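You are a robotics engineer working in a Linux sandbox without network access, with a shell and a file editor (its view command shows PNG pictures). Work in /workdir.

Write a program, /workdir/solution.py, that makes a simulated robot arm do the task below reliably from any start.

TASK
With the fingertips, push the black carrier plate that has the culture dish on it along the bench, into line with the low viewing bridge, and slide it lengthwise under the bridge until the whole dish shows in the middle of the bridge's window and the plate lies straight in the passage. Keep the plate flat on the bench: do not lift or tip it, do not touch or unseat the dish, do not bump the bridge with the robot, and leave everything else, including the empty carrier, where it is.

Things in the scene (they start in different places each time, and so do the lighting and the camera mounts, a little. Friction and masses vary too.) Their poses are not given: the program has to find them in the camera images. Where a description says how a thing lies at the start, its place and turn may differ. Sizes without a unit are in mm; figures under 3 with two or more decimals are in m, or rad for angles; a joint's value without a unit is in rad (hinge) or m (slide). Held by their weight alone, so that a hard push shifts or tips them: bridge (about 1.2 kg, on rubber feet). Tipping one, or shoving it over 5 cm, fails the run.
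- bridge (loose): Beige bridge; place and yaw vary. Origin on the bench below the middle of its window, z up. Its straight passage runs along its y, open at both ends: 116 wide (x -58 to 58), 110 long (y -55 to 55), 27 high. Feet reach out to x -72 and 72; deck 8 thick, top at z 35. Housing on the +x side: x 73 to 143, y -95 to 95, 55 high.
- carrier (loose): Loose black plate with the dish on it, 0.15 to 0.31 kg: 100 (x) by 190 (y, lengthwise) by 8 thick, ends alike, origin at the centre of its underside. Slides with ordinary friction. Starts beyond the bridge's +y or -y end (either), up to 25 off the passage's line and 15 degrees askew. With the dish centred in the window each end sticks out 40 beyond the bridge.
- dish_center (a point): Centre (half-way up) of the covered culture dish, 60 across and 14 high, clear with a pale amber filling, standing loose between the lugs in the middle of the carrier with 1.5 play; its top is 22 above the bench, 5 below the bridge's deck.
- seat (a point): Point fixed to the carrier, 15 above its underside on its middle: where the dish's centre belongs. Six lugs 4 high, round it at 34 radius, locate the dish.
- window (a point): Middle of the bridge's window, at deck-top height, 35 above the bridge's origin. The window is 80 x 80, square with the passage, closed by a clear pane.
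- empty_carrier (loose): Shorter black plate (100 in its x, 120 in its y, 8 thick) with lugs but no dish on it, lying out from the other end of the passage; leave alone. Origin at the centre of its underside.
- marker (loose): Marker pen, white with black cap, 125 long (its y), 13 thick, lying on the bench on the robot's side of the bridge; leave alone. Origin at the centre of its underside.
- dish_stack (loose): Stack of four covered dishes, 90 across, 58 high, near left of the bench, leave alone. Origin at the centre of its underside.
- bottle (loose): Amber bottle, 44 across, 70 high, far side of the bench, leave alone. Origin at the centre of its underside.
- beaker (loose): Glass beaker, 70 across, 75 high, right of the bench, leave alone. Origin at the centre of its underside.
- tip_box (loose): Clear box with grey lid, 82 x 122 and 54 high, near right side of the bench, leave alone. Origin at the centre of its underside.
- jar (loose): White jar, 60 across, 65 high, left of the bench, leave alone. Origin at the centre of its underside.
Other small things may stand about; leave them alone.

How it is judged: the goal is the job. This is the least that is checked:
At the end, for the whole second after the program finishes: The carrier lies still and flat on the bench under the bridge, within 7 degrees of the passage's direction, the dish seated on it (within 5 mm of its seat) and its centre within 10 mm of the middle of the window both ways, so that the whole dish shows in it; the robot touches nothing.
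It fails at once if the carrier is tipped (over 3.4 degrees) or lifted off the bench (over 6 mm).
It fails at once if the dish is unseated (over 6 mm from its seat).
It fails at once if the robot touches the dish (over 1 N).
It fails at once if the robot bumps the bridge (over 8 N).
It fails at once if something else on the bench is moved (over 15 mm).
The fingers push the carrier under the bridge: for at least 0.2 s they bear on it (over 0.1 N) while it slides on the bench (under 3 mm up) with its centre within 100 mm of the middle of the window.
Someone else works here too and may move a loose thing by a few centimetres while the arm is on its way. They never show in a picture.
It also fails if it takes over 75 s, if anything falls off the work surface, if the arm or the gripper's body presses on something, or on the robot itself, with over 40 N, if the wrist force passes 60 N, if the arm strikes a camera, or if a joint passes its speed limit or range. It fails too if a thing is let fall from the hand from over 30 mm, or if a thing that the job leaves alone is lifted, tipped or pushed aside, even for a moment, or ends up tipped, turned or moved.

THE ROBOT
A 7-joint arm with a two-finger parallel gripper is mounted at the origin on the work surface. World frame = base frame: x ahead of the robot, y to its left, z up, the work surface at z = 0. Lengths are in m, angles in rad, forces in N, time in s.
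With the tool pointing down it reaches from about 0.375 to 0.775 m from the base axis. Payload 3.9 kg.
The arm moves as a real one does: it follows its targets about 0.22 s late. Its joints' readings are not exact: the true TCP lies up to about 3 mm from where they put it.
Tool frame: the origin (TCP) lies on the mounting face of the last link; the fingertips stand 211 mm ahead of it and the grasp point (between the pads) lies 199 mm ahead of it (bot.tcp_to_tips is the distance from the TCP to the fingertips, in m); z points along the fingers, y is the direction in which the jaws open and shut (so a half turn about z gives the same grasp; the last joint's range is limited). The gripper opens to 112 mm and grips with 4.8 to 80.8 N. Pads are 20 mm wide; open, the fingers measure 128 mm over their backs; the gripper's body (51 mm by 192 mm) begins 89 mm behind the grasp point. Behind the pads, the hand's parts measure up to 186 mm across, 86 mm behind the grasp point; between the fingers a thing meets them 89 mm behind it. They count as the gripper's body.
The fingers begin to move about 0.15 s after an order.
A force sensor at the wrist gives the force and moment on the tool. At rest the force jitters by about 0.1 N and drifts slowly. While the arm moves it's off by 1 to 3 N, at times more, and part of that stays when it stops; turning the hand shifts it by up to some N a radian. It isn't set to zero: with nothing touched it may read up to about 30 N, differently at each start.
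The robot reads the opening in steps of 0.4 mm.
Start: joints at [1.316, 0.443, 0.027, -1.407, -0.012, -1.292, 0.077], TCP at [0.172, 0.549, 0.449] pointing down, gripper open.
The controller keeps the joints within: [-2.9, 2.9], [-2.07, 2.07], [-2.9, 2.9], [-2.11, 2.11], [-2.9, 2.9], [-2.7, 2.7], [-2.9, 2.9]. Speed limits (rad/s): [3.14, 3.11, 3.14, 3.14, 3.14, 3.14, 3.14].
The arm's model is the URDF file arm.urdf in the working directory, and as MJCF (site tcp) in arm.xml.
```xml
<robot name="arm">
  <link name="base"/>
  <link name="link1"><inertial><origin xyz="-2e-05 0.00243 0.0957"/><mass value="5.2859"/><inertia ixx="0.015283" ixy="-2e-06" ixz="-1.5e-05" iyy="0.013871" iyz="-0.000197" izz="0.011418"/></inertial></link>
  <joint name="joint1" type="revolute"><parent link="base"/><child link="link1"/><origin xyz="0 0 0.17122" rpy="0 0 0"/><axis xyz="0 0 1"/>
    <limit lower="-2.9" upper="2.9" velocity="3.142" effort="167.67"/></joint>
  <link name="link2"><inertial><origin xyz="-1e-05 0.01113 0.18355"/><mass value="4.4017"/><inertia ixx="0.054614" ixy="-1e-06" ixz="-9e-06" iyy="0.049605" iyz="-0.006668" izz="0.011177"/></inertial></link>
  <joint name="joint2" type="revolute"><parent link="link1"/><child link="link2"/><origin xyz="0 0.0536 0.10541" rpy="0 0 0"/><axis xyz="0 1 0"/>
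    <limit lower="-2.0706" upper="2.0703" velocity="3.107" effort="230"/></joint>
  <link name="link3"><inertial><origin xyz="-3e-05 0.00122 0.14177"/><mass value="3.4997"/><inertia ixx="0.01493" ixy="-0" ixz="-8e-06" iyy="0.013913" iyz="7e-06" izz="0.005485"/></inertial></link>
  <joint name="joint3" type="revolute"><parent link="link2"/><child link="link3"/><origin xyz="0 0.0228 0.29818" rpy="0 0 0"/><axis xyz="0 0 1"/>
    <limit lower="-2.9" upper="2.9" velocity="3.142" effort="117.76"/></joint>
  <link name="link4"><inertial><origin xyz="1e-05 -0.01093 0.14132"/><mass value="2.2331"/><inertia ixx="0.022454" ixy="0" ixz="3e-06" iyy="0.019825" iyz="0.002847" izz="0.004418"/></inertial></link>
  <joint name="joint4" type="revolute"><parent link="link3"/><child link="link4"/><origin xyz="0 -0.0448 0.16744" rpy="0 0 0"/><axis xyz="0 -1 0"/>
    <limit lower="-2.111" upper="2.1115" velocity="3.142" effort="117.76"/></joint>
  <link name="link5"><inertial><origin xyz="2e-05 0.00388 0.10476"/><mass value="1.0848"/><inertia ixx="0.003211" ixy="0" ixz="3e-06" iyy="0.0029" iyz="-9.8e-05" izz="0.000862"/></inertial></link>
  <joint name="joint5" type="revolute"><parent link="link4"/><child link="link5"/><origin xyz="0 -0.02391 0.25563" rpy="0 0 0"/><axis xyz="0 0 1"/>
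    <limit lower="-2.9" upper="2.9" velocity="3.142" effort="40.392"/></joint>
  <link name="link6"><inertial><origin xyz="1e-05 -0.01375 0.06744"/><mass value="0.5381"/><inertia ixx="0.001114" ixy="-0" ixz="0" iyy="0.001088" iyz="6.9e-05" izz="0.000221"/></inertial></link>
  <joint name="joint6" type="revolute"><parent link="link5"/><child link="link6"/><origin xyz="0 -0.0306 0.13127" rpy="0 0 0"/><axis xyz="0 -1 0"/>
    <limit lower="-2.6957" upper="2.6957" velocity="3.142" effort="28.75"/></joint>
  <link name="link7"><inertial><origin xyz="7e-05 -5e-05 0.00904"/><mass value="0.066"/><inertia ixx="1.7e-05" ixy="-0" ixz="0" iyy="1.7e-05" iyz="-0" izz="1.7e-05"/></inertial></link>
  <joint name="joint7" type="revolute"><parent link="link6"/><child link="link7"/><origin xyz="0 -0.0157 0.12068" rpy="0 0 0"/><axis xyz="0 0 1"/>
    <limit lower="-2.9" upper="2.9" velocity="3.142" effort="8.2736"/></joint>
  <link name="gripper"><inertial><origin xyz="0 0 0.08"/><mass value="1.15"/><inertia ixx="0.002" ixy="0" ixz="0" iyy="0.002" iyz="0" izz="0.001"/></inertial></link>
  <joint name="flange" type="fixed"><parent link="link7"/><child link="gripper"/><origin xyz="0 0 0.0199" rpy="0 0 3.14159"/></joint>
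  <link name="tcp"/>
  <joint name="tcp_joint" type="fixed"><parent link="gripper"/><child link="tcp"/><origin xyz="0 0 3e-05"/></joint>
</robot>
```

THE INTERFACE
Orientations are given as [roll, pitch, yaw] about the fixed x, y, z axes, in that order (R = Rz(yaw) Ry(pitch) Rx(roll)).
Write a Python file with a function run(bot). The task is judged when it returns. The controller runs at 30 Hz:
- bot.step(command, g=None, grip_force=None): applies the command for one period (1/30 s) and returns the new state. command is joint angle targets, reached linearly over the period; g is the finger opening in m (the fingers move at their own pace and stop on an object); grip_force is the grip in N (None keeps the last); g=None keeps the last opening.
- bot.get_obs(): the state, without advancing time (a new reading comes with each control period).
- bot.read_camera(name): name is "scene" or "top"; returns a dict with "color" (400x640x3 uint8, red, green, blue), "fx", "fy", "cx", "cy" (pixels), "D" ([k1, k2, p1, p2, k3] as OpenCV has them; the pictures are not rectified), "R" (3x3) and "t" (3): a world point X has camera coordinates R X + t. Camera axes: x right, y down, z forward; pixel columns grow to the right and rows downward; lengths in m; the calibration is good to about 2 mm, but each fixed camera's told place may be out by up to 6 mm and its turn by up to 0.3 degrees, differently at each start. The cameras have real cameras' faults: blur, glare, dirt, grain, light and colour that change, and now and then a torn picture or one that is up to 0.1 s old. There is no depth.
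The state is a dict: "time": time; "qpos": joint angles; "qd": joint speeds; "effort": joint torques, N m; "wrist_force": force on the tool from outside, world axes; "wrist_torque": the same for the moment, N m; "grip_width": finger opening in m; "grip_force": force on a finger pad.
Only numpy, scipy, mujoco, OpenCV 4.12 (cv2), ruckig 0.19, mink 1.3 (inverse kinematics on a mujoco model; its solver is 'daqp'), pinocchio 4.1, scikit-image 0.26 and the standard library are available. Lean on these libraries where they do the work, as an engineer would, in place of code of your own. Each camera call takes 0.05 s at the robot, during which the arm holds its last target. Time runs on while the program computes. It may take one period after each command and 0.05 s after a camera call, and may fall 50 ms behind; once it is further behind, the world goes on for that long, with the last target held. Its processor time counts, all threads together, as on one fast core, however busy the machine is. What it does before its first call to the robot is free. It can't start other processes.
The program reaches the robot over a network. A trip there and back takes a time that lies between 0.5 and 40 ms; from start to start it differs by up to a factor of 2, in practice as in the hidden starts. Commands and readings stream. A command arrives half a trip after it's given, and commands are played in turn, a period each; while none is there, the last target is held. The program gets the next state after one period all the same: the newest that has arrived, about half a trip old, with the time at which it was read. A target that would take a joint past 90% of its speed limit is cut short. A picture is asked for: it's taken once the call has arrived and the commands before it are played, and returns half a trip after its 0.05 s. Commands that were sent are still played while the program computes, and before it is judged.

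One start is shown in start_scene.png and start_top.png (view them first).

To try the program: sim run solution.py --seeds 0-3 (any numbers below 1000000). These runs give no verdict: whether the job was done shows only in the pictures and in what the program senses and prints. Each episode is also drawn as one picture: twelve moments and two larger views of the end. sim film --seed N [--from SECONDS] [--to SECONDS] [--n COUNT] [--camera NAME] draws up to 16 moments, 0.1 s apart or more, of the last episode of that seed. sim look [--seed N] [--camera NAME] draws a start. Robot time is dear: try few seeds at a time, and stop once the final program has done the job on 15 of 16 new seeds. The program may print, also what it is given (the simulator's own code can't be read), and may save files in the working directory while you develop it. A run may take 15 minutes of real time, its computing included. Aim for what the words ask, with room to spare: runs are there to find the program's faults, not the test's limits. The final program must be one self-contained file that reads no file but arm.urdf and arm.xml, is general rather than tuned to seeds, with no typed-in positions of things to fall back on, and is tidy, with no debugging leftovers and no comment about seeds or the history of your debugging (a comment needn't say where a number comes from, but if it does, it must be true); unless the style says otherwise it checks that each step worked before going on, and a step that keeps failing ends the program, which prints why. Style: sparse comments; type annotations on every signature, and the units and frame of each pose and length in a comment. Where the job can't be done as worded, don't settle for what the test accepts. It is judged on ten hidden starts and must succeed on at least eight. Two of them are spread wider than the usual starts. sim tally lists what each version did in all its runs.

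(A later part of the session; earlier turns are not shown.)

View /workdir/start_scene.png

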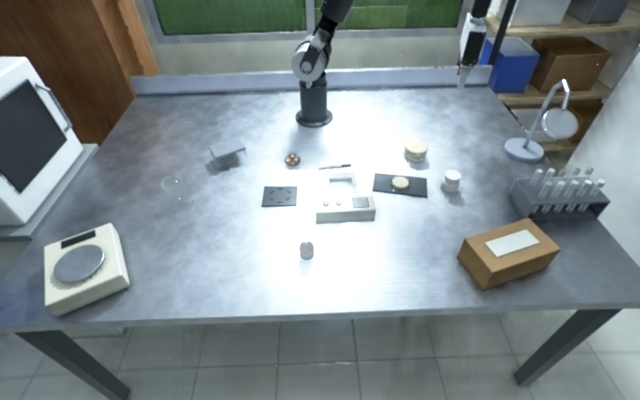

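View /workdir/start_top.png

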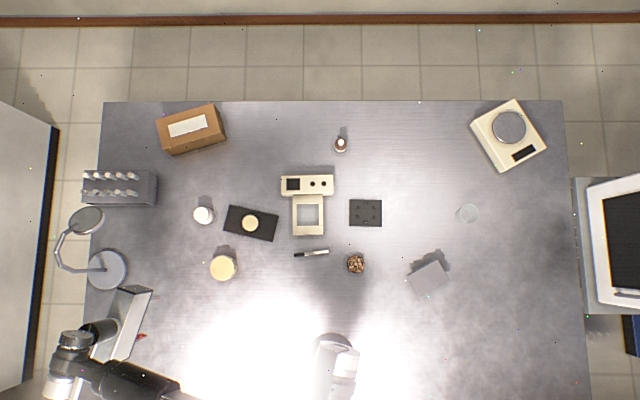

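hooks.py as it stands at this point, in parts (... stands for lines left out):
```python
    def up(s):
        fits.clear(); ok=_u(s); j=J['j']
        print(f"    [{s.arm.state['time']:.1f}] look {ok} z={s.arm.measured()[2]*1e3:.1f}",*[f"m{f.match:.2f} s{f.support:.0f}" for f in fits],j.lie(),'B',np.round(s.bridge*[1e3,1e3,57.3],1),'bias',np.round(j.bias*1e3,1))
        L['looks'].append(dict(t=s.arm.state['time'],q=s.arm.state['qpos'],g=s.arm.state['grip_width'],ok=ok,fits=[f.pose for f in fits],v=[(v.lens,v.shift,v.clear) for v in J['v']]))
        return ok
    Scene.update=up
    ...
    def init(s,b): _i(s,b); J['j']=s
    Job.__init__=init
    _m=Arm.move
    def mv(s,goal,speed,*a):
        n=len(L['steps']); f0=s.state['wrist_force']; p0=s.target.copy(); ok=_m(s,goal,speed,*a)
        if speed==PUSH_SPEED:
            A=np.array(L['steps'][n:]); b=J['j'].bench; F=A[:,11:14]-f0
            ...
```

```bash
cd /workdir; cat > solution.py <<'E'
"""Push the carrier with the culture dish under the viewing bridge.

Both cameras locate the bridge and the carrier by their edges. Two spread fingertips push on the carrier's
long sides until it is in line with the passage, then on its end until the dish is in the window's middle.
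"""
from __future__ import annotations

from collections import Counter
from dataclasses import dataclass
from typing import Any, Callable, Iterable, Iterator

import cv2
import mink
import mujoco
import numpy as np
import ruckig
from scipy.spatial.transform import Rotation

Array = np.ndarray
Pair = tuple[float, float]
Guard = Callable[[Array], bool]
cv2.setNumThreads(1)

# Sizes, m, each in the thing's own frame.
HALF_WIDTH, HALF_LENGTH, THICKNESS = 0.050, 0.095, 0.008  # carrier
FILLING_RADIUS, FILLING_TOP = 0.029, 0.017
DECK_HALF_WIDTH, DECK_HALF_LENGTH, DECK_BOTTOM, DECK_TOP, HALF_WINDOW = 0.072, 0.055, 0.027, 0.035, 0.040
HOUSING_X, HOUSING_HALF_LENGTH, HOUSING_TOP = (0.073, 0.143), 0.095, 0.055


class Failure(Exception):
    """A step that did not work and cannot be made good."""


def rot(angle: float) -> Array:
    """Plane rotation by `angle` (rad)."""
    c, s = np.cos(angle), np.sin(angle)
    return np.array([[c, -s], [s, c]])


def direction(heading: float) -> Array:
    """Unit vector at `heading` (rad)."""
    return rot(heading)[:, 0]


def wrap_half_turn(angle: float) -> float:
    """`angle` (rad) less whole half turns, within a quarter turn of zero."""
    return (angle + np.pi / 2) % np.pi - np.pi / 2


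def place(pose: Array, points: Array) -> Array:
    """Points (m) of a frame with `pose` [x m, y m, yaw rad], in that pose's parent frame."""
    return pose[:2] + points @ rot(pose[2]).T


def local(pose: Array, points: Array) -> Array:
    """The inverse of `place`."""
    return (points - pose[:2]) @ rot(pose[2])


def box(x: Pair, y: Pair, z: Pair) -> Array:
    """Corners of the box with these ranges (m)."""
    return np.array([[a, b, c] for a in x for b in y for c in z])


# ---------------------------------------------------------------- arm

PERIOD = 1 / 30  # s
FINGER_HALF_WIDTH, FINGER_THICKNESS, MAX_OPENING = 0.010, 0.008, 0.112  # m
TRAVEL_HEIGHT = 0.095  # m, fingertips over the bench

# A joint that reverses sticks until its servo has wound the other way, which would dip the fingertips into
# the bench. A fading kick to its target winds the servo at once.
REVERSAL_KICK = np.array([0.017, 0.020, 0.015, 0.014, 0.012, 0.012, 0.003])  # rad
KICK_FADE = 0.7  # per period

# Boxes round the robot's parts (m, each in its link's frame), to tell what it hides.
ROBOT_SOLIDS = [
    ("link2", box((-0.06, 0.06), (-0.05, 0.08), (0.0, 0.30))),
    ("link3", box((-0.06, 0.06), (-0.06, 0.06), (0.0, 0.20))),
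    ("link4", box((-0.055, 0.055), (-0.05, 0.12), (-0.055, 0.055))),
    ("link4", box((-0.04, 0.04), (-0.06, 0.02), (0.0, 0.26))),
    ("link5", box((-0.038, 0.038), (-0.04, 0.04), (0.0, 0.13))),
    ("link6", box((-0.045, 0.045), (-0.04, 0.10), (-0.06, 0.04))),
    ("link6", box((-0.035, 0.035), (-0.05, 0.02), (0.0, 0.14))),
    ("gripper", box((-0.031, 0.031), (-0.102, 0.102), (0.0, 0.118))),
]


def profile(start: Array, goal: Array, speeds: Array) -> Iterator[Array]:
    """A smooth straight move, a point for each period; `speeds` limits each coordinate (its unit per s)."""
    size = len(start)
    request, path = ruckig.InputParameter(size), ruckig.Trajectory(size)
    request.current_position, request.target_position = start.tolist(), goal.tolist()
    request.max_velocity = speeds.tolist()
    request.max_acceleration, request.max_jerk = (4 * speeds).tolist(), (30 * speeds).tolist()
    request.synchronization = ruckig.Synchronization.Phase
    ruckig.Ruckig(size).calculate(request, path)
    for time in np.arange(PERIOD, path.duration + PERIOD, PERIOD):
        yield np.array(path.at_time(min(time, path.duration))[0])


class Arm:
    """Moves the hand. A hand pose is [x, y, z of the point between the fingertips (m, world as the joints
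    tell it), yaw of the hand's x (rad), lean of the wrist towards the hand's x (rad)]."""

    def __init__(self, bot: Any) -> None:
        self.bot = bot
        model = mujoco.MjModel.from_xml_path("arm.xml")
        self.reading, self.solver = mink.Configuration(model), mink.Configuration(model)
        self.reach = mink.FrameTask("tcp", "site", position_cost=1.0, orientation_cost=0.5, lm_damping=1e-3)
        self.posture = mink.PostureTask(model, cost=[0, 0, 0.003, 0, 0.003, 0, 0], gain=0.02)
        self.posture.set_target(np.zeros(7))
        self.limits = [mink.ConfigurationLimit(model, min_distance_from_limits=0.05)]
        self.state = bot.get_obs()
        self.solver.update(self.state["qpos"])
        self.farthest = self.solver.q  # rad, how far each joint has gone in its present sense
        self.sense, self.kick = np.zeros(7), np.zeros(7)
        self.opening = MAX_OPENING  # m
        self.target = self.measured()

    def measured(self) -> Array:
        """The hand pose that the joints read."""
        self.reading.update(self.state["qpos"])
        tcp = self.reading.data.site("tcp")
        axes = tcp.xmat.reshape(3, 3)
        tips = tcp.xpos + self.bot.tcp_to_tips * axes[:, 2]
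        return np.array([*tips, np.arctan2(axes[1, 0], axes[0, 0]), -np.arcsin(axes[2, 0])])

    def solids(self) -> list[Array]:
        """Corner points (m, world) of boxes round the robot's parts."""
        self.state = self.bot.get_obs()
        self.reading.update(self.state["qpos"])
        half, body = self.state["grip_width"] / 2, self.reading.data.body
        fingers = [("gripper", box((-0.014, 0.014), (side * (half - 0.005), side * (half + 0.013)),
                                   (0.11, self.bot.tcp_to_tips))) for side in (-1, 1)]
        return [body(name).xpos + corners @ body(name).xmat.reshape(3, 3).T
                for name, corners in ROBOT_SOLIDS + fingers]

    def unstick(self, joints: Array) -> Array:
        """Joint targets (rad) with a kick added for each joint that has just reversed."""
        change = joints - self.farthest
        reversing = (np.abs(change) > 2e-4) & (change * self.sense <= 0)
        self.sense = np.where(reversing, np.sign(change), self.sense)
        self.farthest = np.where(change * self.sense > 0, joints, self.farthest)
        self.kick = KICK_FADE * self.kick + reversing * self.sense * REVERSAL_KICK
        return joints + self.kick

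    def command(self, pose: Array) -> None:
        """Aim at a hand pose for one period."""
        axes = Rotation.from_euler("xyz", [np.pi, pose[4], pose[3]]).as_matrix()
        self.reach.set_target(mink.SE3.from_rotation_and_translation(
            mink.SO3.from_matrix(axes), pose[:3] - self.bot.tcp_to_tips * axes[:, 2]))
        for _ in range(2):
            change = mink.solve_ik(self.solver, [self.reach, self.posture], 1.0, "daqp", 1e-6, limits=self.limits)
            self.solver.integrate_inplace(change * min(1.0, 0.035 / (np.abs(change).max() + 1e-9)), 1.0)
        if np.linalg.norm(self.reach.compute_error(self.solver)[:3]) > 0.02:
            raise Failure(f"the hand cannot reach {np.round(pose[:3], 3)}")
        self.state = self.bot.step(self.unstick(self.solver.q), self.opening)
        self.target = pose

    def follow(self, path: Iterable[Array], guard: Guard | None, wait: bool) -> bool:
        """Follow hand poses, and if asked wait for the arm to catch up. If `guard` holds for the change in
        wrist force (N, world), stop there and return False."""
        rest = self.state["wrist_force"]

        def waiting() -> Iterator[Array]:
            yield from path
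            for tick in range(24):
                if tick >= 6 and np.linalg.norm((self.measured() - self.target)[:3]) < 0.001:
                    return
                yield self.target

        for pose in waiting() if wait else path:
            self.command(pose)
            if guard and guard(self.state["wrist_force"] - rest):
                self.command(np.array([*self.measured()[:3], *pose[3:]]))
                return False
        return True

    def move(self, goal: Array, speed: float, guard: Guard | None = None, wait: bool = True) -> bool:
        """Go straight to a hand pose at up to `speed` (m/s); False if the guard stops it."""
        return self.follow(profile(self.target, goal, np.array([speed] * 3 + [0.6, 0.5])), guard, wait)

    def move_to_height(self, height: float, speed: float, guard: Guard | None = None, wait: bool = True) -> bool:
        """Go straight up or down to `height` (m, world)."""
        return self.move(np.array([*self.target[:2], height, *self.target[3:]]), speed, guard, wait)

    def rise(self, wait: bool = False) -> None:
        """Lift the fingertips to travelling height."""
        self.move_to_height(max(self.target[2], TRAVEL_HEIGHT), 0.25, wait=wait)

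    def swing(self, goal: Array) -> None:
        """Rise, then go to a hand pose on an arc round the base."""
        self.rise()
        start, end = (np.array([np.hypot(p[0], p[1]), np.arctan2(p[1], p[0]), *p[2:]]) for p in (self.target, goal))
        arc = profile(start, end, np.array([0.3, 0.8, 0.25, 1.4, 0.5]))
        self.follow((np.array([*(radius * direction(bearing)), *rest]) for radius, bearing, *rest in arc), None, True)


# ---------------------------------------------------------------- vision

# An outline has a row for each edge point, in the thing's frame: x, y (m), outward normal x, y, height of the
# edge's top and foot (m), and its shade: how lightness and yellowness change going outward.
DARK, AMBER, EITHER = (1.0, 0.0), (-0.7, -0.7), (0.0, 0.0)
EDGE_SPACING = 0.008  # m


def edge(start: Pair, end: Pair, top: float, foot: float, shade: Pair) -> Array:
    """Outline of a straight edge (m, thing's frame) with the solid on its left."""
    a, span = np.array(start), np.subtract(end, start)
    length = np.linalg.norm(span)
    steps = np.linspace(0.006, length - 0.006, max(2, round(length / EDGE_SPACING))) / length
    return np.array([[*(a + s * span), span[1] / length, -span[0] / length, top, foot, *shade] for s in steps])


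def rectangle(x: Pair, y: Pair, top: float, foot: float, shade: Pair) -> Array:
    """Outline of an upright block with these ranges (m, thing's frame)."""
    corners = [(x[0], y[0]), (x[1], y[0]), (x[1], y[1]), (x[0], y[1])]
    return np.vstack([edge(a, b, top, foot, shade) for a, b in zip(corners, corners[1:] + corners[:1])])


def disc(centre: Pair, radius: float, height: float, shade: Pair) -> Array:
    """Outline of a level disc (m, thing's frame)."""
    turns = np.linspace(0, 2 * np.pi, max(8, round(2 * np.pi * radius / EDGE_SPACING)), endpoint=False)
    return np.array([[*(centre + radius * direction(a)), *direction(a), height, height, *shade] for a in turns])


def bridge_outline() -> Array:
    """Outline of the deck, the window and the housing with its controls."""
    inset = 0.0015  # m, by which the housing looks smaller than it is
    w, h, window = DECK_HALF_WIDTH, DECK_HALF_LENGTH, (-HALF_WINDOW, HALF_WINDOW)
    x0, x1, hh = HOUSING_X[0] + inset, HOUSING_X[1] - inset, HOUSING_HALF_LENGTH - inset
    return np.vstack([
        edge((-w, h), (-w, -h), DECK_TOP, 0, EITHER),
        edge((-w, -h), (0.05, -h), DECK_TOP, DECK_BOTTOM, EITHER),
        edge((0.05, h), (-w, h), DECK_TOP, DECK_BOTTOM, EITHER),
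        rectangle(window, window, DECK_TOP, DECK_TOP, EITHER),
        edge((x1, -hh), (x1, hh), HOUSING_TOP, HOUSING_TOP, EITHER),
        edge((x0, -hh), (x1, -hh), HOUSING_TOP, 0, EITHER),
        edge((x1, hh), (x0, hh), HOUSING_TOP, 0, EITHER),
        edge((x0, hh), (x0, h), HOUSING_TOP, 0, EITHER),
        edge((x0, -h), (x0, -hh), HOUSING_TOP, 0, EITHER),
        rectangle((0.086, 0.130), (0.025, 0.075), HOUSING_TOP, HOUSING_TOP, DARK),  # screen
        disc((0.108, -0.020), 0.009, HOUSING_TOP, DARK),  # knobs
        disc((0.108, -0.060), 0.009, HOUSING_TOP, DARK),
    ])


def bridge_solids() -> list[Array]:
    """Boxes (m, bridge frame) round the housing and the four sides of the window."""
    w, h, hh, deck = DECK_HALF_WIDTH, DECK_HALF_LENGTH, HOUSING_HALF_LENGTH, (DECK_BOTTOM, DECK_TOP)
    return [box(HOUSING_X, (-hh, hh), (0.0, HOUSING_TOP)),
            *(box((s * HALF_WINDOW, s * w), (-h, h), deck) for s in (-1, 1)),
            *(box((-w, w), (s * HALF_WINDOW, s * h), deck) for s in (-1, 1))]


BRIDGE, BRIDGE_SOLIDS = bridge_outline(), bridge_solids()
CARRIER = np.vstack([rectangle((-HALF_WIDTH, HALF_WIDTH), (-HALF_LENGTH, HALF_LENGTH), THICKNESS, 0, DARK),
                     disc((0.0, 0.0), FILLING_RADIUS, FILLING_TOP, AMBER)])


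class View:
    """The median of three pictures from one camera. `shift` (m, world x and y) corrects its told place."""

    def __init__(self, shots: list[dict[str, Any]], shift: Array) -> None:
        self.lens = shots[0]
        self.eye = -self.lens["R"].T @ self.lens["t"] + [*shift, 0]  # m, world
        a, b, c = (shot["color"] for shot in shots)
        rgb = np.maximum(np.minimum(a, b), np.minimum(np.maximum(a, b), c)).astype(np.float32)
        self.image = cv2.transform(rgb, np.array([[1 / 3, 1 / 3, 1 / 3], [0.5, 0.5, -1.0]]))  # lightness, yellowness
        self.clear = np.ones(rgb.shape[:2], np.uint8)

    def project(self, xy: Array, z: Array | float) -> tuple[Array, Array]:
        """Pixel columns and rows of world points (m)."""
        lens = self.lens
        dx, dy, dz = xy[..., 0] - self.eye[0], xy[..., 1] - self.eye[1], z - self.eye[2]
        x, y, depth = (r[0] * dx + r[1] * dy + r[2] * dz for r in lens["R"])
        x, y = x / depth, y / depth
        k1, k2, p1, p2, k3 = lens["D"]
        r2 = np.minimum(x * x + y * y, 1.5)
        radial = 1 + r2 * (k1 + r2 * (k2 + r2 * k3))
        u = lens["fx"] * (x * radial + 2 * p1 * x * y + p2 * (r2 + 2 * x * x)) + lens["cx"]
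        v = lens["fy"] * (y * radial + 2 * p2 * x * y + p1 * (r2 + 2 * y * y)) + lens["cy"]
        return u.astype(np.float32), v.astype(np.float32)

    def sample(self, xy: Array, z: Array | float) -> tuple[Array, Array]:
        """The picture at a grid of world points (m), and which of them are in clear view."""
        u, v = self.project(xy, z)
        return cv2.remap(self.image, u, v, cv2.INTER_LINEAR), cv2.remap(self.clear, u, v, cv2.INTER_NEAREST)

    def hide(self, solids: list[Array]) -> None:
        """Disregard what lies behind these convex solids (corner points, m, world)."""
        for corners in solids:
            pixels = np.stack(self.project(corners[:, :2], corners[:, 2]), axis=1)
            cv2.fillConvexPoly(self.clear, cv2.convexHull(np.round(pixels).astype(np.int32)), 0)

    def silhouette(self, outline: Array, pose: Array) -> tuple[Array, Array, Array]:
        """Points (m), normals and heights (m) in the world of the edges that bound the thing in this view."""
        points, normals = place(pose, outline[:, :2]), outline[:, 2:4] @ rot(pose[2]).T
        facing = np.sum((self.eye[:2] - points) * normals, axis=1) > 0
        return points, normals, np.where(facing, outline[:, 5], outline[:, 4])


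def search(views: list[View], outline: Array, centre: Array, reach: Array) -> Array:
    """The pose within `reach` of `centre` (both [x m, y m, yaw rad], world) that best matches the pictures."""
    cell, turn = 0.003, 0.06  # m, rad
    pad = int(np.hypot(outline[:, 0], outline[:, 1]).max() / cell) + 2
    nx, ny, nyaw = (reach / [cell, cell, turn]).astype(int)
    grid = centre[:2] + cell * np.stack(np.mgrid[-nx - pad:nx + pad + 1, -ny - pad:ny + pad + 1], axis=-1)
    yaws = centre[2] + turn * np.arange(-nyaw, nyaw + 1)
    score = np.zeros((len(yaws), 2 * nx + 1, 2 * ny + 1), np.float32)
    for view in views:
        slopes = {}
        for z in np.unique(outline[:, 4:6]):
            plan, clear = view.sample(grid, z)
            gx, gy = np.gradient(cv2.GaussianBlur(plan, (0, 0), 1.0), axis=(0, 1))
            scale = (clear / np.sqrt(np.sum(gx * gx + gy * gy, axis=2) + 3.0 ** 2))[..., None]
            slopes[z] = gx * scale, gy * scale
        for total, yaw in zip(score, yaws):
            points, normals, heights = view.silhouette(outline, np.array([*centre[:2], yaw]))
            cells = pad + np.round((points - centre[:2]) / cell).astype(int)
            for (i, j), (a, b), z, (light, yellow) in zip(cells, normals.tolist(), heights, outline[:, 6:].tolist()):
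                gx, gy = (g[i:i + 2 * nx + 1, j:j + 2 * ny + 1] for g in slopes[z])
                across = cv2.addWeighted(gx, a, gy, b, 0)
                if light:
                    total += light * across[..., 0] + yellow * across[..., 1]
                else:
                    total += across[..., 0] ** 2 + across[..., 1] ** 2
    k, i, j = np.unravel_index(score.argmax(), score.shape)
    return np.array([*grid[pad + i, pad + j], yaws[k]])


@dataclass
class Fit:
    pose: Array  # x m, y m, yaw rad, world
    match: float  # share of the outline in clear view that lies on an edge, in the camera that sees it best
    support: float  # edge points that hold the pose in its least certain direction

    @property
    def good(self) -> bool:
        return self.match > 0.55 and self.support > 4


def edge_offsets(view: View, outline: Array, pose: Array, span: float) -> tuple[Array, Array, Array]:
    """For the outline's points in clear view: how far out (m, up to `span`) the picture's edge lies,
    a weight for its contrast, and the Jacobian in the pose (world)."""
    step = 0.0005  # m
    points, normals, heights = view.silhouette(outline, pose)
    tangents, shades = normals @ rot(np.pi / 2).T, outline[:, None, 6:]
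    offsets = step * np.arange(-round(span / step) - 4, round(span / step) + 5)
    rays = points[:, None] + offsets[:, None] * normals[:, None]
    strips = [view.sample(rays + side * tangents[:, None], heights[:, None]) for side in (-0.003, 0.0, 0.003)]
    values = cv2.GaussianBlur(sum(strip[0] for strip in strips) / 3, (13, 1), 2.5)
    slope = (values[:, 8:] - values[:, :-8]) / 4  # grey levels per mm
    strength = np.where(shades.any(axis=2), np.sum(slope * shades, axis=2), np.linalg.norm(slope, axis=2))
    best = strength.argmax(axis=1)
    weight = np.clip(strength.max(axis=1) / 2 - 0.2, 0, 1) * (best > 0) * (best < strength.shape[1] - 1)
    glare = 0.002 * (values[:, -1, 0] > 250) * (outline[:, 6] > 0)  # m, by which it eats into a dark thing
    lever = points - pose[:2]
    jacobian = np.column_stack([normals, lever[:, 0] * normals[:, 1] - lever[:, 1] * normals[:, 0]])
    seen = strips[1][1].all(axis=1)
    return (offsets[4 + best] + glare)[seen], weight[seen], jacobian[seen]


def refine(views: list[View], outline: Array, pose: Array) -> Fit:
    """Fit the outline to the pictures' edges from a `pose` ([x m, y m, yaw rad], world) a few mm off."""
    units = np.array([1.0, 1.0, 0.06])  # a turn is weighed by how far it moves a point 0.06 m out
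    for span, scatter in ((0.008, 0.004), (0.006, 0.002), (0.005, 0.0015)):  # m
        parts = [edge_offsets(view, outline, pose, span) for view in views]
        offset, weight, jacobian = (np.concatenate(column) for column in zip(*parts))
        jacobian = jacobian / units
        move = np.zeros(3)
        for _ in range(5):
            trust = weight / (1 + ((offset - jacobian @ move) / scatter) ** 2)
            information = jacobian.T @ (trust[:, None] * jacobian)
            move = np.linalg.solve(information + 0.1 * np.eye(3), jacobian.T @ (trust * offset))
        pose = pose + move / units
    match = max(np.sum(w * (np.abs(d - j @ (move / units)) < 0.003)) / max(len(d), len(outline) / 4)
                for d, w, j in parts)
    return Fit(pose, float(match), float(np.linalg.eigvalsh(information)[0]))


def locate(views: list[View], outline: Array, centre: Array, reach: Array) -> Fit:
    """Search, then refine; `centre` and `reach` are [x m, y m, yaw rad], world."""
    return refine(views, outline, search(views, outline, centre, reach))


class Scene:
    """Keeps the poses ([x m, y m, yaw rad], world as the cameras see it) of the bridge and the carrier."""

    CAMERAS = ("top", "scene")

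    def __init__(self, arm: Arm) -> None:
        self.arm = arm
        self.shifts = np.zeros((2, 2))  # m, world, for each camera: corrections that make the two agree
        self.bridge, self.carrier = np.zeros(3), np.zeros(3)

    def views(self) -> list[View]:
        """Fresh pictures, without what the robot hides."""
        shots = [[self.arm.bot.read_camera(name) for name in self.CAMERAS] for _ in range(3)]
        views = [View(list(pictures), shift) for pictures, shift in zip(zip(*shots), self.shifts)]
        for view in views:
            view.hide(self.arm.solids())
        return views

    def survey(self) -> bool:
        """Find both things anywhere in front of the robot, and bring the two cameras to agree."""
        views = self.views()
        workspace = np.array([0.575, 0.0, 0.0]), np.array([0.25, 0.45, 0.85])
        found, differences, weights = [], [], []
        for outline in (BRIDGE, CARRIER):
            best = max((locate([view], outline, *workspace) for view in views), key=lambda fit: fit.match)
            if not best.good:
                return False
            top, front = (locate([view], outline, best.pose, np.array([0.03, 0.03, 0.0])) for view in views)
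            if abs(top.pose[2] - front.pose[2]) < 0.04 and min(top.match, front.match) > 0.3:
                differences.append(front.pose[:2] - top.pose[:2])
                weights.append(min(top.match, front.match) ** 2)
            found.append(best.pose)
        if not differences:
            return False
        self.shifts += np.outer([0.5, -0.5], np.average(differences, axis=0, weights=weights))
        self.bridge, self.carrier = found
        return self.update()

    def update(self) -> bool:
        """Find both things again near where they were; False if either is not seen well."""
        views = self.views()
        near = np.array([0.075, 0.075, 0.43])
        bridge = locate(views, BRIDGE, self.bridge, near)
        if not bridge.good:
            return False
        for view in views:
            view.hide([np.column_stack([place(bridge.pose, s[:, :2]), s[:, 2]]) for s in BRIDGE_SOLIDS])
        carrier = locate(views, CARRIER, self.carrier, near)
        if not carrier.good:
            return False
        self.bridge, self.carrier = bridge.pose, carrier.pose
        return True


# ---------------------------------------------------------------- the job

SKIM_HEIGHT = 0.003  # m, fingertips over the bench while they push
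END_OPENING = 0.064  # m, between the fingers on the carrier's end
BRIDGE_CLEARANCE = 0.016  # m, along the lane, from the housing's end to a finger beside the carrier
PIVOT = 0.085  # m from the carrier's centre: pushed sideways near one end, it turns about here near the other
IN_LINE, CENTRED = 0.0045, 0.003  # m, tolerances across and along the lane
MOUTH = -HALF_LENGTH - DECK_HALF_LENGTH  # m along the lane: the carrier's centre as it enters the passage
PUSH_SPEED = 0.05  # m/s
JAM_FORCE, TOUCH_FORCE = 6.0, 3.0  # N
TIME_LIMIT = 70.0  # s


@dataclass
class Lie:
    """How the carrier lies in the lane: origin under the window, x the way it has to go, y to the left."""

    lane: Array  # x m, y m, yaw rad, world as the cameras see it
    along: float  # m, its centre, never positive
    aside: float  # m, its centre
    skew: float  # rad

    def offset(self, station: float) -> float:
        """How far left of the lane (m) its axis is, `station` (m) ahead of its centre."""
        return self.aside + station * np.sin(self.skew)

    @property
    def misalignment(self) -> float:
        """How far off the lane (m) its worse end is."""
        return max(abs(self.offset(HALF_LENGTH)), abs(self.offset(-HALF_LENGTH)))

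    def __str__(self) -> str:
        return (f"{-1000 * self.along:.1f} mm to go, {1000 * self.aside:+.1f} mm aside, "
                f"{np.degrees(self.skew):+.1f} deg askew")


@dataclass
class Stroke:
    """A push whose outcome has yet to be seen."""

    carrier: Array  # x m, y m, yaw rad, world as the cameras see it, before the push
    tips: Array  # m, world as the joints tell it, at its end
    heading: float  # rad, world
    opening: float  # m


class Job:
    """Looks and pushes in turn. Places are in the world as the cameras see it unless stated."""

    def __init__(self, bot: Any) -> None:
        self.arm = Arm(bot)
        self.scene = Scene(self.arm)
        self.bias = np.zeros(2)  # m, world: a place as the joints tell it, less as the cameras see it
        self.bias_covariance = 0.004 ** 2 * np.eye(2)  # m^2
        self.bench: float | None = None  # m, the bench's height as the joints tell it
        self.extra_standoff = 0.0  # m
        self.stroke: Stroke | None = None
        self.setbacks: Counter[str] = Counter()

    def setback(self, reason: str) -> None:
        """Note a step that did not work; the same thing a third time ends the job."""
        print(reason)
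        self.setbacks[reason] += 1
        if self.setbacks[reason] >= 3:
            raise Failure(f"{reason}, three times")

    def check_time(self) -> None:
        if self.arm.state["time"] > TIME_LIMIT:
            raise Failure("out of time")

    def lie(self) -> Lie:
        bridge, carrier = self.scene.bridge, self.scene.carrier
        lane = bridge - [0, 0, np.copysign(np.pi / 2, local(bridge, carrier[:2])[1])]
        return Lie(lane, *local(lane, carrier[:2]), wrap_half_turn(carrier[2] + np.pi / 2 - lane[2]))

    def tips(self) -> Array:
        """Where the point between the fingertips is (m)."""
        return self.arm.measured()[:2] - self.bias

    def doubt(self, heading: float) -> float:
        """Standard deviation (m) of the bias along `heading` (rad)."""
        return float(np.sqrt(direction(heading) @ self.bias_covariance @ direction(heading)))

    def gap(self, tips: Array, heading: float, opening: float) -> float:
        """How far (m) fingers at `tips` (m), `opening` (m) apart, can go along `heading` (rad) before one of
        them meets the carrier."""
        carrier, spread = self.scene.carrier, opening / 2 + FINGER_THICKNESS
        corners = place(np.array([*tips, heading]), np.array([[FINGER_HALF_WIDTH, s] for s in (-spread, spread)]))
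        way = direction(heading - carrier[2])
        k = np.abs(way).argmax()
        return float(np.min((-np.sign(way[k]) * (HALF_WIDTH, HALF_LENGTH)[k] - local(carrier, corners)[:, k]) / way[k]))

    def learn_bias(self, stroke: Stroke) -> None:
        """A carrier that was pushed lies right against the fingers; one that stayed lies no nearer than that."""
        way = direction(stroke.heading)
        gap = self.gap(stroke.tips - self.bias, stroke.heading, stroke.opening)
        if abs(gap) > 0.016:
            return
        if (self.scene.carrier - stroke.carrier)[:2] @ way > 0.002:
            gain = self.bias_covariance @ way / (self.doubt(stroke.heading) ** 2 + 0.001 ** 2)
            self.bias -= gain * gap
            self.bias_covariance += 0.001 ** 2 * np.eye(2) - np.outer(gain, way @ self.bias_covariance)
        else:
            self.bias -= way * min(gap, 0.0)

    def look(self) -> bool:
        """Update the scene with the hand where it is; False if the view is too poor."""
        if not self.scene.update():
            return False
        if self.stroke:
            self.learn_bias(self.stroke)
            self.stroke = None
        return True

    def look_from_aside(self) -> None:
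        """Take the arm out of the cameras' way and update the scene."""
        carrier = self.scene.carrier
        bearing = np.arctan2(carrier[1], carrier[0]) + np.copysign(0.55, self.tips()[1] - self.scene.bridge[1])
        self.arm.swing(np.array([*(0.52 * direction(bearing)), 0.18, self.arm.target[3], 0.0]))
        if not (self.look() or self.look() or self.scene.survey()):
            raise Failure("the bridge or the carrier can no longer be made out")

    def descend(self) -> bool:
        """Lower the fingertips to pushing height, feeling for the bench the first time.
        False if they come down on something else."""
        arm = self.arm
        corner = FINGER_HALF_WIDTH * abs(np.sin(arm.target[4]))  # m, by which a leaning fingertip reaches lower
        if not arm.move_to_height(corner + 0.016, 0.12, lambda force: force[2] > JAM_FORCE, wait=self.bench is None):
            return False
        if self.bench is None:
            if arm.move_to_height(corner - 0.007, 0.012, lambda force: force[2] > TOUCH_FORCE):
                raise Failure("the fingertips found no bench")
            height = arm.measured()[2] - corner
            if height > 0.0045:
                return False
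            self.bench = height
            return arm.move_to_height(corner + height + SKIM_HEIGHT, 0.025)
        return arm.move_to_height(corner + self.bench + SKIM_HEIGHT, 0.025, lambda force: force[2] > JAM_FORCE)

    def land(self, aim: Array, heading: float, opening: float) -> bool:
        """Set the fingertips down, `opening` (m) apart, just short of the carrier on the line through `aim` (m)
        at `heading` (rad). False if things have moved meanwhile or are in the way."""
        self.check_time()
        arm, way = self.arm, direction(heading)
        standoff = 0.006 + 1.5 * self.doubt(heading) + self.extra_standoff
        spot = aim + way * (self.gap(aim, heading, opening) - standoff) + self.bias
        radius, bearing = np.linalg.norm(spot), np.arctan2(spot[1], spot[0])
        yaw = bearing + wrap_half_turn(heading - bearing)
        # Near the limits of reach, leaning over the carrier keeps the wrist within them.
        lean = np.clip(3 * np.cos(heading - bearing) * (np.clip(radius, 0.42, 0.78) - radius), 0, 0.25)
        hover = np.array([*spot, TRAVEL_HEIGHT, yaw, lean * np.cos(yaw - heading)])
        planned = np.array([self.scene.bridge, self.scene.carrier])

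        def moved() -> bool:
            return bool(np.abs(([self.scene.bridge, self.scene.carrier] - planned) * [1, 1, 0.1]).max() > 0.005)

        arm.rise()
        arm.opening = opening
        arm.swing(hover)
        if not self.look():
            self.look_from_aside()
            if not moved():
                arm.swing(hover)
        if not moved() and not self.descend():
            self.setback("the fingertips came down on something")
            self.extra_standoff += 0.004
            return False
        if moved() or (self.look() and moved()):
            self.setback("the carrier or the bridge was not where it had been")
            return False
        return True

    def push(self, heading: float, ahead: float, left: float = 0.0) -> bool:
        """Move the fingertips `ahead` (m) along `heading` (rad) and `left` (m) across it, ending square to it,
        and reckon where that takes the carrier. False if it jams."""
        self.check_time()
        arm, way = self.arm, direction(heading)
        goal = arm.target.copy()
        goal[:2] = arm.measured()[:2] + rot(heading) @ [ahead, left]
        goal[3] += wrap_half_turn(heading - goal[3])
        free = arm.move(goal, PUSH_SPEED, lambda force: -force[:2] @ way > JAM_FORCE)
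        before = self.stroke.carrier if self.stroke else self.scene.carrier
        travel = max(0.0, -self.gap(self.tips(), heading, arm.opening))
        self.scene.carrier = self.scene.carrier + [*(rot(heading) @ [travel, left * free]), 0]
        self.stroke = Stroke(before, arm.measured()[:2], heading, arm.opening)
        if not free:
            self.setback("the push met resistance")
        return free

    def withdraw(self, heading: float) -> None:
        """Back away from a push along `heading` (rad) and rise."""
        self.arm.move(self.arm.target + [*(-0.006 * direction(heading)), 0.006, 0, 0], 0.08, wait=False)
        self.arm.rise()

    def push_side(self) -> None:
        """Push the long side that stands out until the carrier is parallel to the lane and has reached it.
        Straightening may take it past the lane; a push from the other side then brings it back."""
        lie = self.lie()
        side = np.copysign(1.0, lie.aside)
        heading = lie.lane[2] - side * np.pi / 2
        # The fingers' backs, m ahead of the carrier's centre: towards the end that stands out, clear of the bridge.
        span, last = MAX_OPENING + 2 * FINGER_THICKNESS, HALF_LENGTH - 0.016
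        beside = lie.along - side * (HALF_WIDTH + 2 * FINGER_HALF_WIDTH) * np.sin(lie.skew)
        shift = np.clip(0.25 * side * lie.skew, span / 2 - last, last - span / 2)
        front = min(span / 2 + shift, -beside - HOUSING_HALF_LENGTH - BRIDGE_CLEARANCE)
        back = max(front - span, -last)
        if front < 0.015:
            raise Failure("the carrier is out of line, with no room for the fingers beside it")
        aim = self.scene.carrier[:2] + (front + back) / 2 * direction(lie.lane[2] + lie.skew)
        if not self.land(aim, heading + lie.skew, front - back - 2 * FINGER_THICKNESS):
            return
        caution = self.doubt(heading) * (self.doubt(heading) > 0.003)  # m, to stop short by while the bias is unknown
        seen = True
        for _ in range(4):
            lie = self.lie()
            overshoot = min(0.0, side * lie.offset(PIVOT), side * lie.offset(-PIVOT))
            ahead = side * local(lie.lane, self.tips())[1] - FINGER_HALF_WIDTH - HALF_WIDTH - overshoot
            if ahead < 0.002:
                break
            seen = self.push(heading, ahead - caution) and self.look()
            caution = 0.0
            if not seen or self.lie().misalignment < IN_LINE / 2:
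                break
        self.withdraw(heading)
        if not seen:
            self.look_from_aside()

    def push_end(self) -> None:
        """Push the carrier home in stages, steering it onto the lane's middle."""
        lie = self.lie()
        heading = lie.lane[2]
        if not self.land(place(lie.lane, np.array([lie.along, lie.offset(-HALF_LENGTH)])), heading, END_OPENING):
            return
        for stop in (MOUTH - 0.012, MOUTH + 0.05, -0.018, 0.0, 0.0):  # m along the lane, the carrier's centre
            lie = self.lie()
            travel = stop - lie.along
            if np.cos(lie.lane[2] - heading) < 0 or lie.along > -CENTRED / 2:
                break
            if stop < 0 and travel < 0.005:
                continue
            slack = 0.003 if stop < MOUTH else 0.001  # m; the run-up can still steer some error out
            if lie.along < MOUTH and lie.misalignment > IN_LINE + slack:
                self.setback("the carrier has strayed from the passage's line")
                break
            if stop == 0 and self.doubt(heading) > 0.003:
                travel -= min(self.doubt(heading), travel / 2)
            left = np.clip(-lie.offset(-HALF_LENGTH), -0.15 * travel, 0.15 * travel)
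            if not self.push(lie.lane[2], travel + self.gap(self.tips(), lie.lane[2], END_OPENING), left):
                break
            self.look()  # without a good view the next stage goes by the reckoned pose
        self.withdraw(heading)
        self.look_from_aside()

    def run(self) -> None:
        if not any(self.scene.survey() for _ in range(3)):
            raise Failure("the bridge and the carrier were not found")
        while True:
            lie = self.lie()
            print(f"{self.arm.state['time']:.1f} s: {lie}")
            if lie.along > -CENTRED:
                break
            if lie.along < MOUTH + 0.005 and lie.misalignment > IN_LINE:
                self.push_side()
            else:
                self.push_end()
        if abs(lie.aside) > 0.007 or abs(lie.skew) > 0.08:
            raise Failure("the carrier is under the window but off the passage's line")


def run(bot: Any) -> None:
    job = Job(bot)
    try:
        job.run()
        print("done: the dish is in the middle of the window")
    except Failure as failure:
        print(f"stopped: {failure}")
        job.arm.rise(wait=True)
E
sed -i "s/(v.lens,v.shift,v.clear)/(v.lens,sh,v.clear)/; s/for v in J\['v'\]/for v,sh in zip(J['v'],s.shifts.copy())/; s/def mv(s,goal,speed,\*a):/def mv(s,goal,speed,*a,**k):/; s/_m(s,goal,speed,\*a)/_m(s,goal,speed,*a,**k)/" hooks.py
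cat solution.py hooks.py > dbg.py; sim run dbg.py --seeds 1-3
```

```text
seed 1: ran (43.13 s, 3.28 s of it while the program computed)
  peaks (forces smoothed over 0.04 s; joint_speed as a share of its limit): {'wrist_N': 27.47, 'joint_speed': 0.39}
  printed:
        [2.4] look True z=238.1 m0.99 s100 m1.00 s47 214.2 mm to go, -2.6 mm aside, -2.6 deg askew B [621.8 -51.2   7.8] bias [0. 0.]
    2.4 s: 214.2 mm to go, -2.6 mm aside, -2.6 deg askew
        [6.2] look True z=95.1 m0.99 s94 m1.00 s23 214.1 mm to go, -2.7 mm aside, -2.7 deg askew B [621.7 -51.3   7.8] bias [0. 0.]
        [11.2] look True z=1.3 m1.00 s84 m1.00 s12 214.1 mm to go, -2.4 mm aside, -2.5 deg askew B [621.6 -51.3   7.8] bias [0. 0.]
       push 12.7 ok=False z -0.2..0.0 Fxy 10.6 Fz 0.0..16.5 err [12.5  1.7] yaw -2.6
    the push met resistance
        [14.9] look True z=179.9 m0.98 s101 m1.00 s46 214.2 mm to go, -2.6 mm aside, -2.6 deg askew B [621.8 -51.3   7.8] bias [0. 0.]
    14.9 s: 214.2 mm to go, -2.6 mm aside, -2.6 deg askew
        [17.3] look True z=95.1 m1.00 s95 m1.00 s23 214.2 mm to go, -2.8 mm aside, -2.7 deg askew B [621.7 -51.3   7.8] bias [0. 0.]
        [20.0] look True z=4.4 m1.00 s86 m1.00 s12 214.1 mm to go, -2.3 mm aside, -2.7 deg askew B [621.6 -51.3   7.8] bias [0. 0.]
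       push 12.8 ok=True z 2.0..3.3 Fxy 0.7 Fz -0.6..0.3 err [0.7 0.2] yaw -0.1
        [21.4] look True z=4.4 m1.00 s89 m0.93 s12 215.9 mm to go, -0.2 mm aside, -1.0 deg askew B [621.6 -51.3   7.8] bias [0. 0.]
    22.7 s: 215.9 mm to go, -0.2 mm aside, -1.0 deg askew
        [25.4] look True z=95.2 m1.00 s97 m1.00 s35 216.1 mm to go, -0.4 mm aside, -1.0 deg askew B [621.8 -51.3   7.7] bias [1.7 0.2]
        [28.1] look True z=4.3 m0.99 s95 m1.00 s32 216.3 mm to go, -0.4 mm aside, -0.9 deg askew B [621.8 -51.3   7.7] bias [1.7 0.2]
       push 66.2 ok=True z 2.0..3.2 Fxy 1.7 Fz -1.2..0.8 err [ 0.3 -0.5] yaw -0.0
        [30.5] look True z=4.0 m1.00 s94 m1.00 s20 154.7 mm to go, +0.1 mm aside, +0.2 deg askew B [621.7 -51.4   7.7] bias [1.7 0.2]
       push 54.9 ok=True z 2.7..3.2 Fxy 1.4 Fz -1.1..1.0 err [0.7 0.1] yaw 0.1
        [32.7] look True z=4.1 m1.00 s97 m0.89 s16 100.6 mm to go, +4.0 mm aside, +0.1 deg askew B [621.7 -51.4   7.8] bias [ 2.7 -7.4]
       push 82.5 ok=True z 2.5..3.3 Fxy 2.6 Fz -1.5..1.2 err [0.2 0.8] yaw 0.0
        [36.1] look True z=4.1 m0.99 s75 m1.00 s21 16.2 mm to go, +2.6 mm aside, +1.0 deg askew B [621.7 -51.4   7.7] bias [ 2.7 -7.1]
       push 17.1 ok=True z 2.8..3.5 Fxy 2.0 Fz -0.1..1.3 err [ 0.2 -0.6] yaw 0.0
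        [37.5] look True z=4.4 m0.99 s70 m1.00 s13 2.1 mm to go, +1.9 mm aside, +0.5 deg askew B [621.7 -51.4   7.7] bias [ 2.7 -7.2]
       push 1.1 ok=True z 2.9..3.1 Fxy 0.5 Fz -0.2..0.1 err [-0.2 -0.4] yaw 0.0
        [38.6] look True z=4.3 m0.99 s70 m1.00 s12 1.1 mm to go, +1.8 mm aside, +0.6 deg askew B [621.7 -51.4   7.7] bias [ 2.6 -6.6]
        [41.7] look True z=180.0 m0.98 s95 m1.00 s35 0.5 mm to go, +1.7 mm aside, +0.6 deg askew B [621.8 -51.3   7.8] bias [ 2.5 -5.8]
    41.7 s: 0.5 mm to go, +1.7 mm aside, +0.6 deg askew
    done: the dish is in the middle of the window
    bench 0.0013100238833413658 shifts [11.3 -9.1]
    data/run_622_-51.pkl
seed 2: ran (42.75 s, 3.19 s of it while the program computed)
  peaks (forces smoothed over 0.04 s; joint_speed as a share of its limit): {'wrist_N': 26.73, 'joint_speed': 0.37}
  printed:
        [2.5] look True z=238.1 m1.00 s85 m0.99 s41 202.1 mm to go, +10.6 mm aside, -12.6 deg askew B [512.2  -3.4  -7.1] bias [0. 0.]
    2.5 s: 202.1 mm to go, +10.6 mm aside, -12.6 deg askew
        [6.1] look True z=95.0 m1.00 s82 m0.94 s22 201.8 mm to go, +10.1 mm aside, -12.4 deg askew B [512.3  -3.3  -7.2] bias [0. 0.]
        [11.7] look True z=0.8 m1.00 s77 m0.88 s22 201.9 mm to go, +10.7 mm aside, -12.4 deg askew B [512.4  -3.4  -7.2] bias [0. 0.]
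       push 27.5 ok=True z 0.1..2.7 Fxy 4.0 Fz -16.6..0.1 err [-0.9 -0.1] yaw -0.3
        [13.5] look True z=3.7 m1.00 s77 m0.99 s22 192.3 mm to go, -9.6 mm aside, -2.3 deg askew B [512.3  -3.4  -7.2] bias [0. 0.]
       push 5.9 ok=True z 3.0..3.1 Fxy 0.4 Fz -0.2..1.1 err [-0.5  0. ] yaw 0.1
        [14.8] look True z=3.7 m1.00 s76 m0.99 s23 190.2 mm to go, -13.2 mm aside, -0.1 deg askew B [512.3  -3.4  -7.2] bias [-3.6  0.5]
    16.1 s: 190.2 mm to go, -13.2 mm aside, -0.1 deg askew
        [18.1] look True z=95.0 m1.00 s75 m0.93 s22 190.5 mm to go, -13.5 mm aside, +0.1 deg askew B [512.3  -3.5  -7.2] bias [-3.8  0.5]
        [20.8] look True z=3.7 m0.99 s71 m1.00 s14 190.9 mm to go, -13.0 mm aside, -0.1 deg askew B [512.3  -3.5  -7.2] bias [-3.8  0.5]
       push 21.2 ok=True z 2.4..3.2 Fxy 1.2 Fz -1.0..0.5 err [ 0.8 -0.3] yaw -0.0
        [22.5] look True z=3.3 m0.99 s72 m1.00 s16 191.7 mm to go, +0.8 mm aside, +0.6 deg askew B [512.3  -3.5  -7.2] bias [-3.8  0.5]
    23.7 s: 191.7 mm to go, +0.8 mm aside, +0.6 deg askew
        [26.2] look True z=95.0 m0.99 s79 m0.98 s38 191.6 mm to go, +0.1 mm aside, +0.6 deg askew B [512.3  -3.3  -7.3] bias [-3.4  0.4]
        [29.0] look True z=3.7 m1.00 s79 m0.97 s33 192.0 mm to go, +0.0 mm aside, +1.0 deg askew B [512.3  -3.2  -7.3] bias [-3.4  0.4]
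       push 42.4 ok=True z 2.4..3.1 Fxy 1.6 Fz -1.4..0.3 err [ 0.1 -0.6] yaw 0.0
        [31.0] look True z=3.7 m0.99 s78 m1.00 s17 158.0 mm to go, +0.6 mm aside, +0.2 deg askew B [512.2  -3.4  -7.3] bias [-3.4  0.4]
       push 57.7 ok=True z 2.8..3.1 Fxy 2.5 Fz -0.8..0.9 err [ 0.1 -0.5] yaw 0.0
        [33.4] look True z=3.7 m1.00 s82 m0.97 s11 100.3 mm to go, +2.6 mm aside, +0.6 deg askew B [512.2  -3.6  -7.2] bias [-3.9 -4.2]
       push 81.8 ok=True z 2.7..3.0 Fxy 1.5 Fz -2.1..0.3 err [ 0.1 -0.4] yaw 0.1
        [36.3] look True z=3.7 m1.00 s56 m0.93 s13 19.0 mm to go, +0.6 mm aside, +1.1 deg askew B [512.   -3.6  -7.1] bias [-3.9 -4. ]
       push 18.3 ok=True z 3.0..3.0 Fxy 0.9 Fz -0.6..0.3 err [ 0.  -0.4] yaw 0.1
        [37.9] look True z=3.7 m0.97 s54 m1.00 s10 0.7 mm to go, +1.7 mm aside, +0.6 deg askew B [511.8  -3.6  -7.3] bias [-3.8 -3.3]
        [41.2] look True z=179.9 m0.99 s82 m1.00 s24 0.0 mm to go, -2.2 mm aside, +0.4 deg askew B [512.1  -3.6  -7.1] bias [-3.8 -3.4]
    41.2 s: 0.0 mm to go, -2.2 mm aside, +0.4 deg askew
    done: the dish is in the middle of the window
    bench 0.0007174413680643144 shifts [-4.7  5.1]
    data/run_512_-3.pkl
seed 3: ran (51.19 s, 3.42 s of it while the program computed)
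  peaks (forces smoothed over 0.04 s; joint_speed as a share of its limit): {'wrist_N': 23.89, 'joint_speed': 0.4}
  printed:
        [2.4] look True z=238.2 m0.98 s76 m1.00 s55 212.3 mm to go, -11.8 mm aside, -9.9 deg askew B [441.9  65.4   1.5] bias [0. 0.]
    2.4 s: 212.3 mm to go, -11.8 mm aside, -9.9 deg askew
        [6.0] look True z=95.3 m0.97 s73 m1.00 s32 212.2 mm to go, -11.4 mm aside, -9.6 deg askew B [441.9  65.4   1.5] bias [0. 0.]
        [11.0] look True z=1.0 m0.95 s53 m1.00 s11 212.8 mm to go, -10.7 mm aside, -9.7 deg askew B [441.9  65.5   1.5] bias [0. 0.]
       push 25.0 ok=False z -0.0..0.0 Fxy 9.6 Fz -2.9..7.5 err [25.6  0.6] yaw -9.3
    the push met resistance
        [15.0] look True z=179.6 m1.00 s78 m1.00 s54 212.6 mm to go, -11.7 mm aside, -9.7 deg askew B [442.   65.6   1.5] bias [0. 0.]
    15.0 s: 212.6 mm to go, -11.7 mm aside, -9.7 deg askew
        [17.3] look True z=95.0 m0.97 s74 m1.00 s32 212.3 mm to go, -11.5 mm aside, -9.6 deg askew B [441.9  65.4   1.5] bias [0. 0.]
        [20.0] look True z=4.0 m0.95 s55 m1.00 s12 212.7 mm to go, -10.7 mm aside, -9.7 deg askew B [441.9  65.5   1.5] bias [0. 0.]
       push 25.0 ok=True z 2.5..3.0 Fxy 1.0 Fz -0.8..0.5 err [0.6 0.3] yaw -0.4
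        [21.7] look True z=7.0 m0.96 s66 m1.00 s16 220.5 mm to go, +3.8 mm aside, -2.2 deg askew B [441.9  65.2   1.6] bias [0. 0.]
       push 5.7 ok=True z 3.1..6.4 Fxy 1.1 Fz -0.8..0.5 err [0.7 0.4] yaw 0.0
        [23.1] look True z=3.9 m0.96 s68 m1.00 s15 222.1 mm to go, +7.6 mm aside, -0.0 deg askew B [441.9  65.2   1.6] bias [1.5 0. ]
    24.4 s: 222.1 mm to go, +7.6 mm aside, -0.0 deg askew
        [26.0] look True z=95.0 m0.97 s74 m0.92 s30 222.9 mm to go, +5.6 mm aside, -0.4 deg askew B [442.   65.7   1.4] bias [2.3 0.1]
        [28.8] look True z=4.3 m0.97 s70 m0.91 s29 222.9 mm to go, +5.6 mm aside, -0.4 deg askew B [442.   65.7   1.4] bias [2.3 0.1]
       push 14.8 ok=True z 2.8..3.4 Fxy 1.7 Fz -1.0..1.1 err [-1.  0.] yaw -0.0
        [30.3] look True z=4.4 m0.97 s75 m0.96 s27 222.8 mm to go, -2.9 mm aside, +0.5 deg askew B [442.   65.7   1.4] bias [2.3 0.1]
    31.6 s: 222.8 mm to go, -2.9 mm aside, +0.5 deg askew
        [34.2] look True z=95.3 m0.98 s75 m1.00 s44 222.7 mm to go, -3.0 mm aside, +0.5 deg askew B [442.   65.5   1.5] bias [ 0.1 -0. ]
        [36.9] look True z=4.0 m0.98 s76 m1.00 s33 222.8 mm to go, -2.6 mm aside, +0.3 deg askew B [442.   65.6   1.5] bias [ 0.1 -0. ]
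       push 73.4 ok=True z 2.5..3.1 Fxy 1.3 Fz -1.1..0.4 err [ 0.1 -0.7] yaw -0.0
        [39.6] look True z=3.9 m0.97 s75 m1.00 s33 164.6 mm to go, -1.2 mm aside, +0.5 deg askew B [441.9  65.7   1.4] bias [ 0.1 -0. ]
       push 63.8 ok=True z 2.9..3.1 Fxy 1.7 Fz -0.9..1.0 err [0.5 0.1] yaw 0.1
        [42.0] look True z=3.8 m0.97 s80 m0.97 s12 99.4 mm to go, +1.9 mm aside, +0.3 deg askew B [441.8  65.5   1.4] bias [0.1 1.6]
       push 81.7 ok=True z 2.8..3.0 Fxy 1.5 Fz -1.2..0.2 err [ 0.  -0.7] yaw 0.0
        [44.9] look False z=4.0 m1.00 s64 m0.50 s6 18.7 mm to go, +0.5 mm aside, +0.3 deg askew B [441.8  65.5   1.4] bias [0.1 1.3]
       push 18.0 ok=True z 3.0..3.0 Fxy 0.4 Fz -0.2..0.9 err [-0.  -0.7] yaw -0.0
        [46.5] look False z=4.0 m1.00 s62 m0.84 s2 0.7 mm to go, +0.5 mm aside, +0.3 deg askew B [441.8  65.5   1.4] bias [0.1 1.3]
        [49.7] look True z=181.8 m0.98 s84 m1.00 s29 1.2 mm to go, +1.6 mm aside, +0.8 deg askew B [441.7  65.8   1.3] bias [0.1 1.3]
    49.7 s: 1.2 mm to go, +1.6 mm aside, +0.8 deg askew
    done: the dish is in the middle of the window
    bench 0.0009435050336253914 shifts [2.9 4.2]
    data/run_442_65.pkl
seed 1 drawn, picture: /workdir/pics/film_22_1.png
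seed 2 drawn, picture: /workdir/pics/film_22_2.png
seed 3 drawn, picture: /workdir/pics/film_22_3.png
3 run
```

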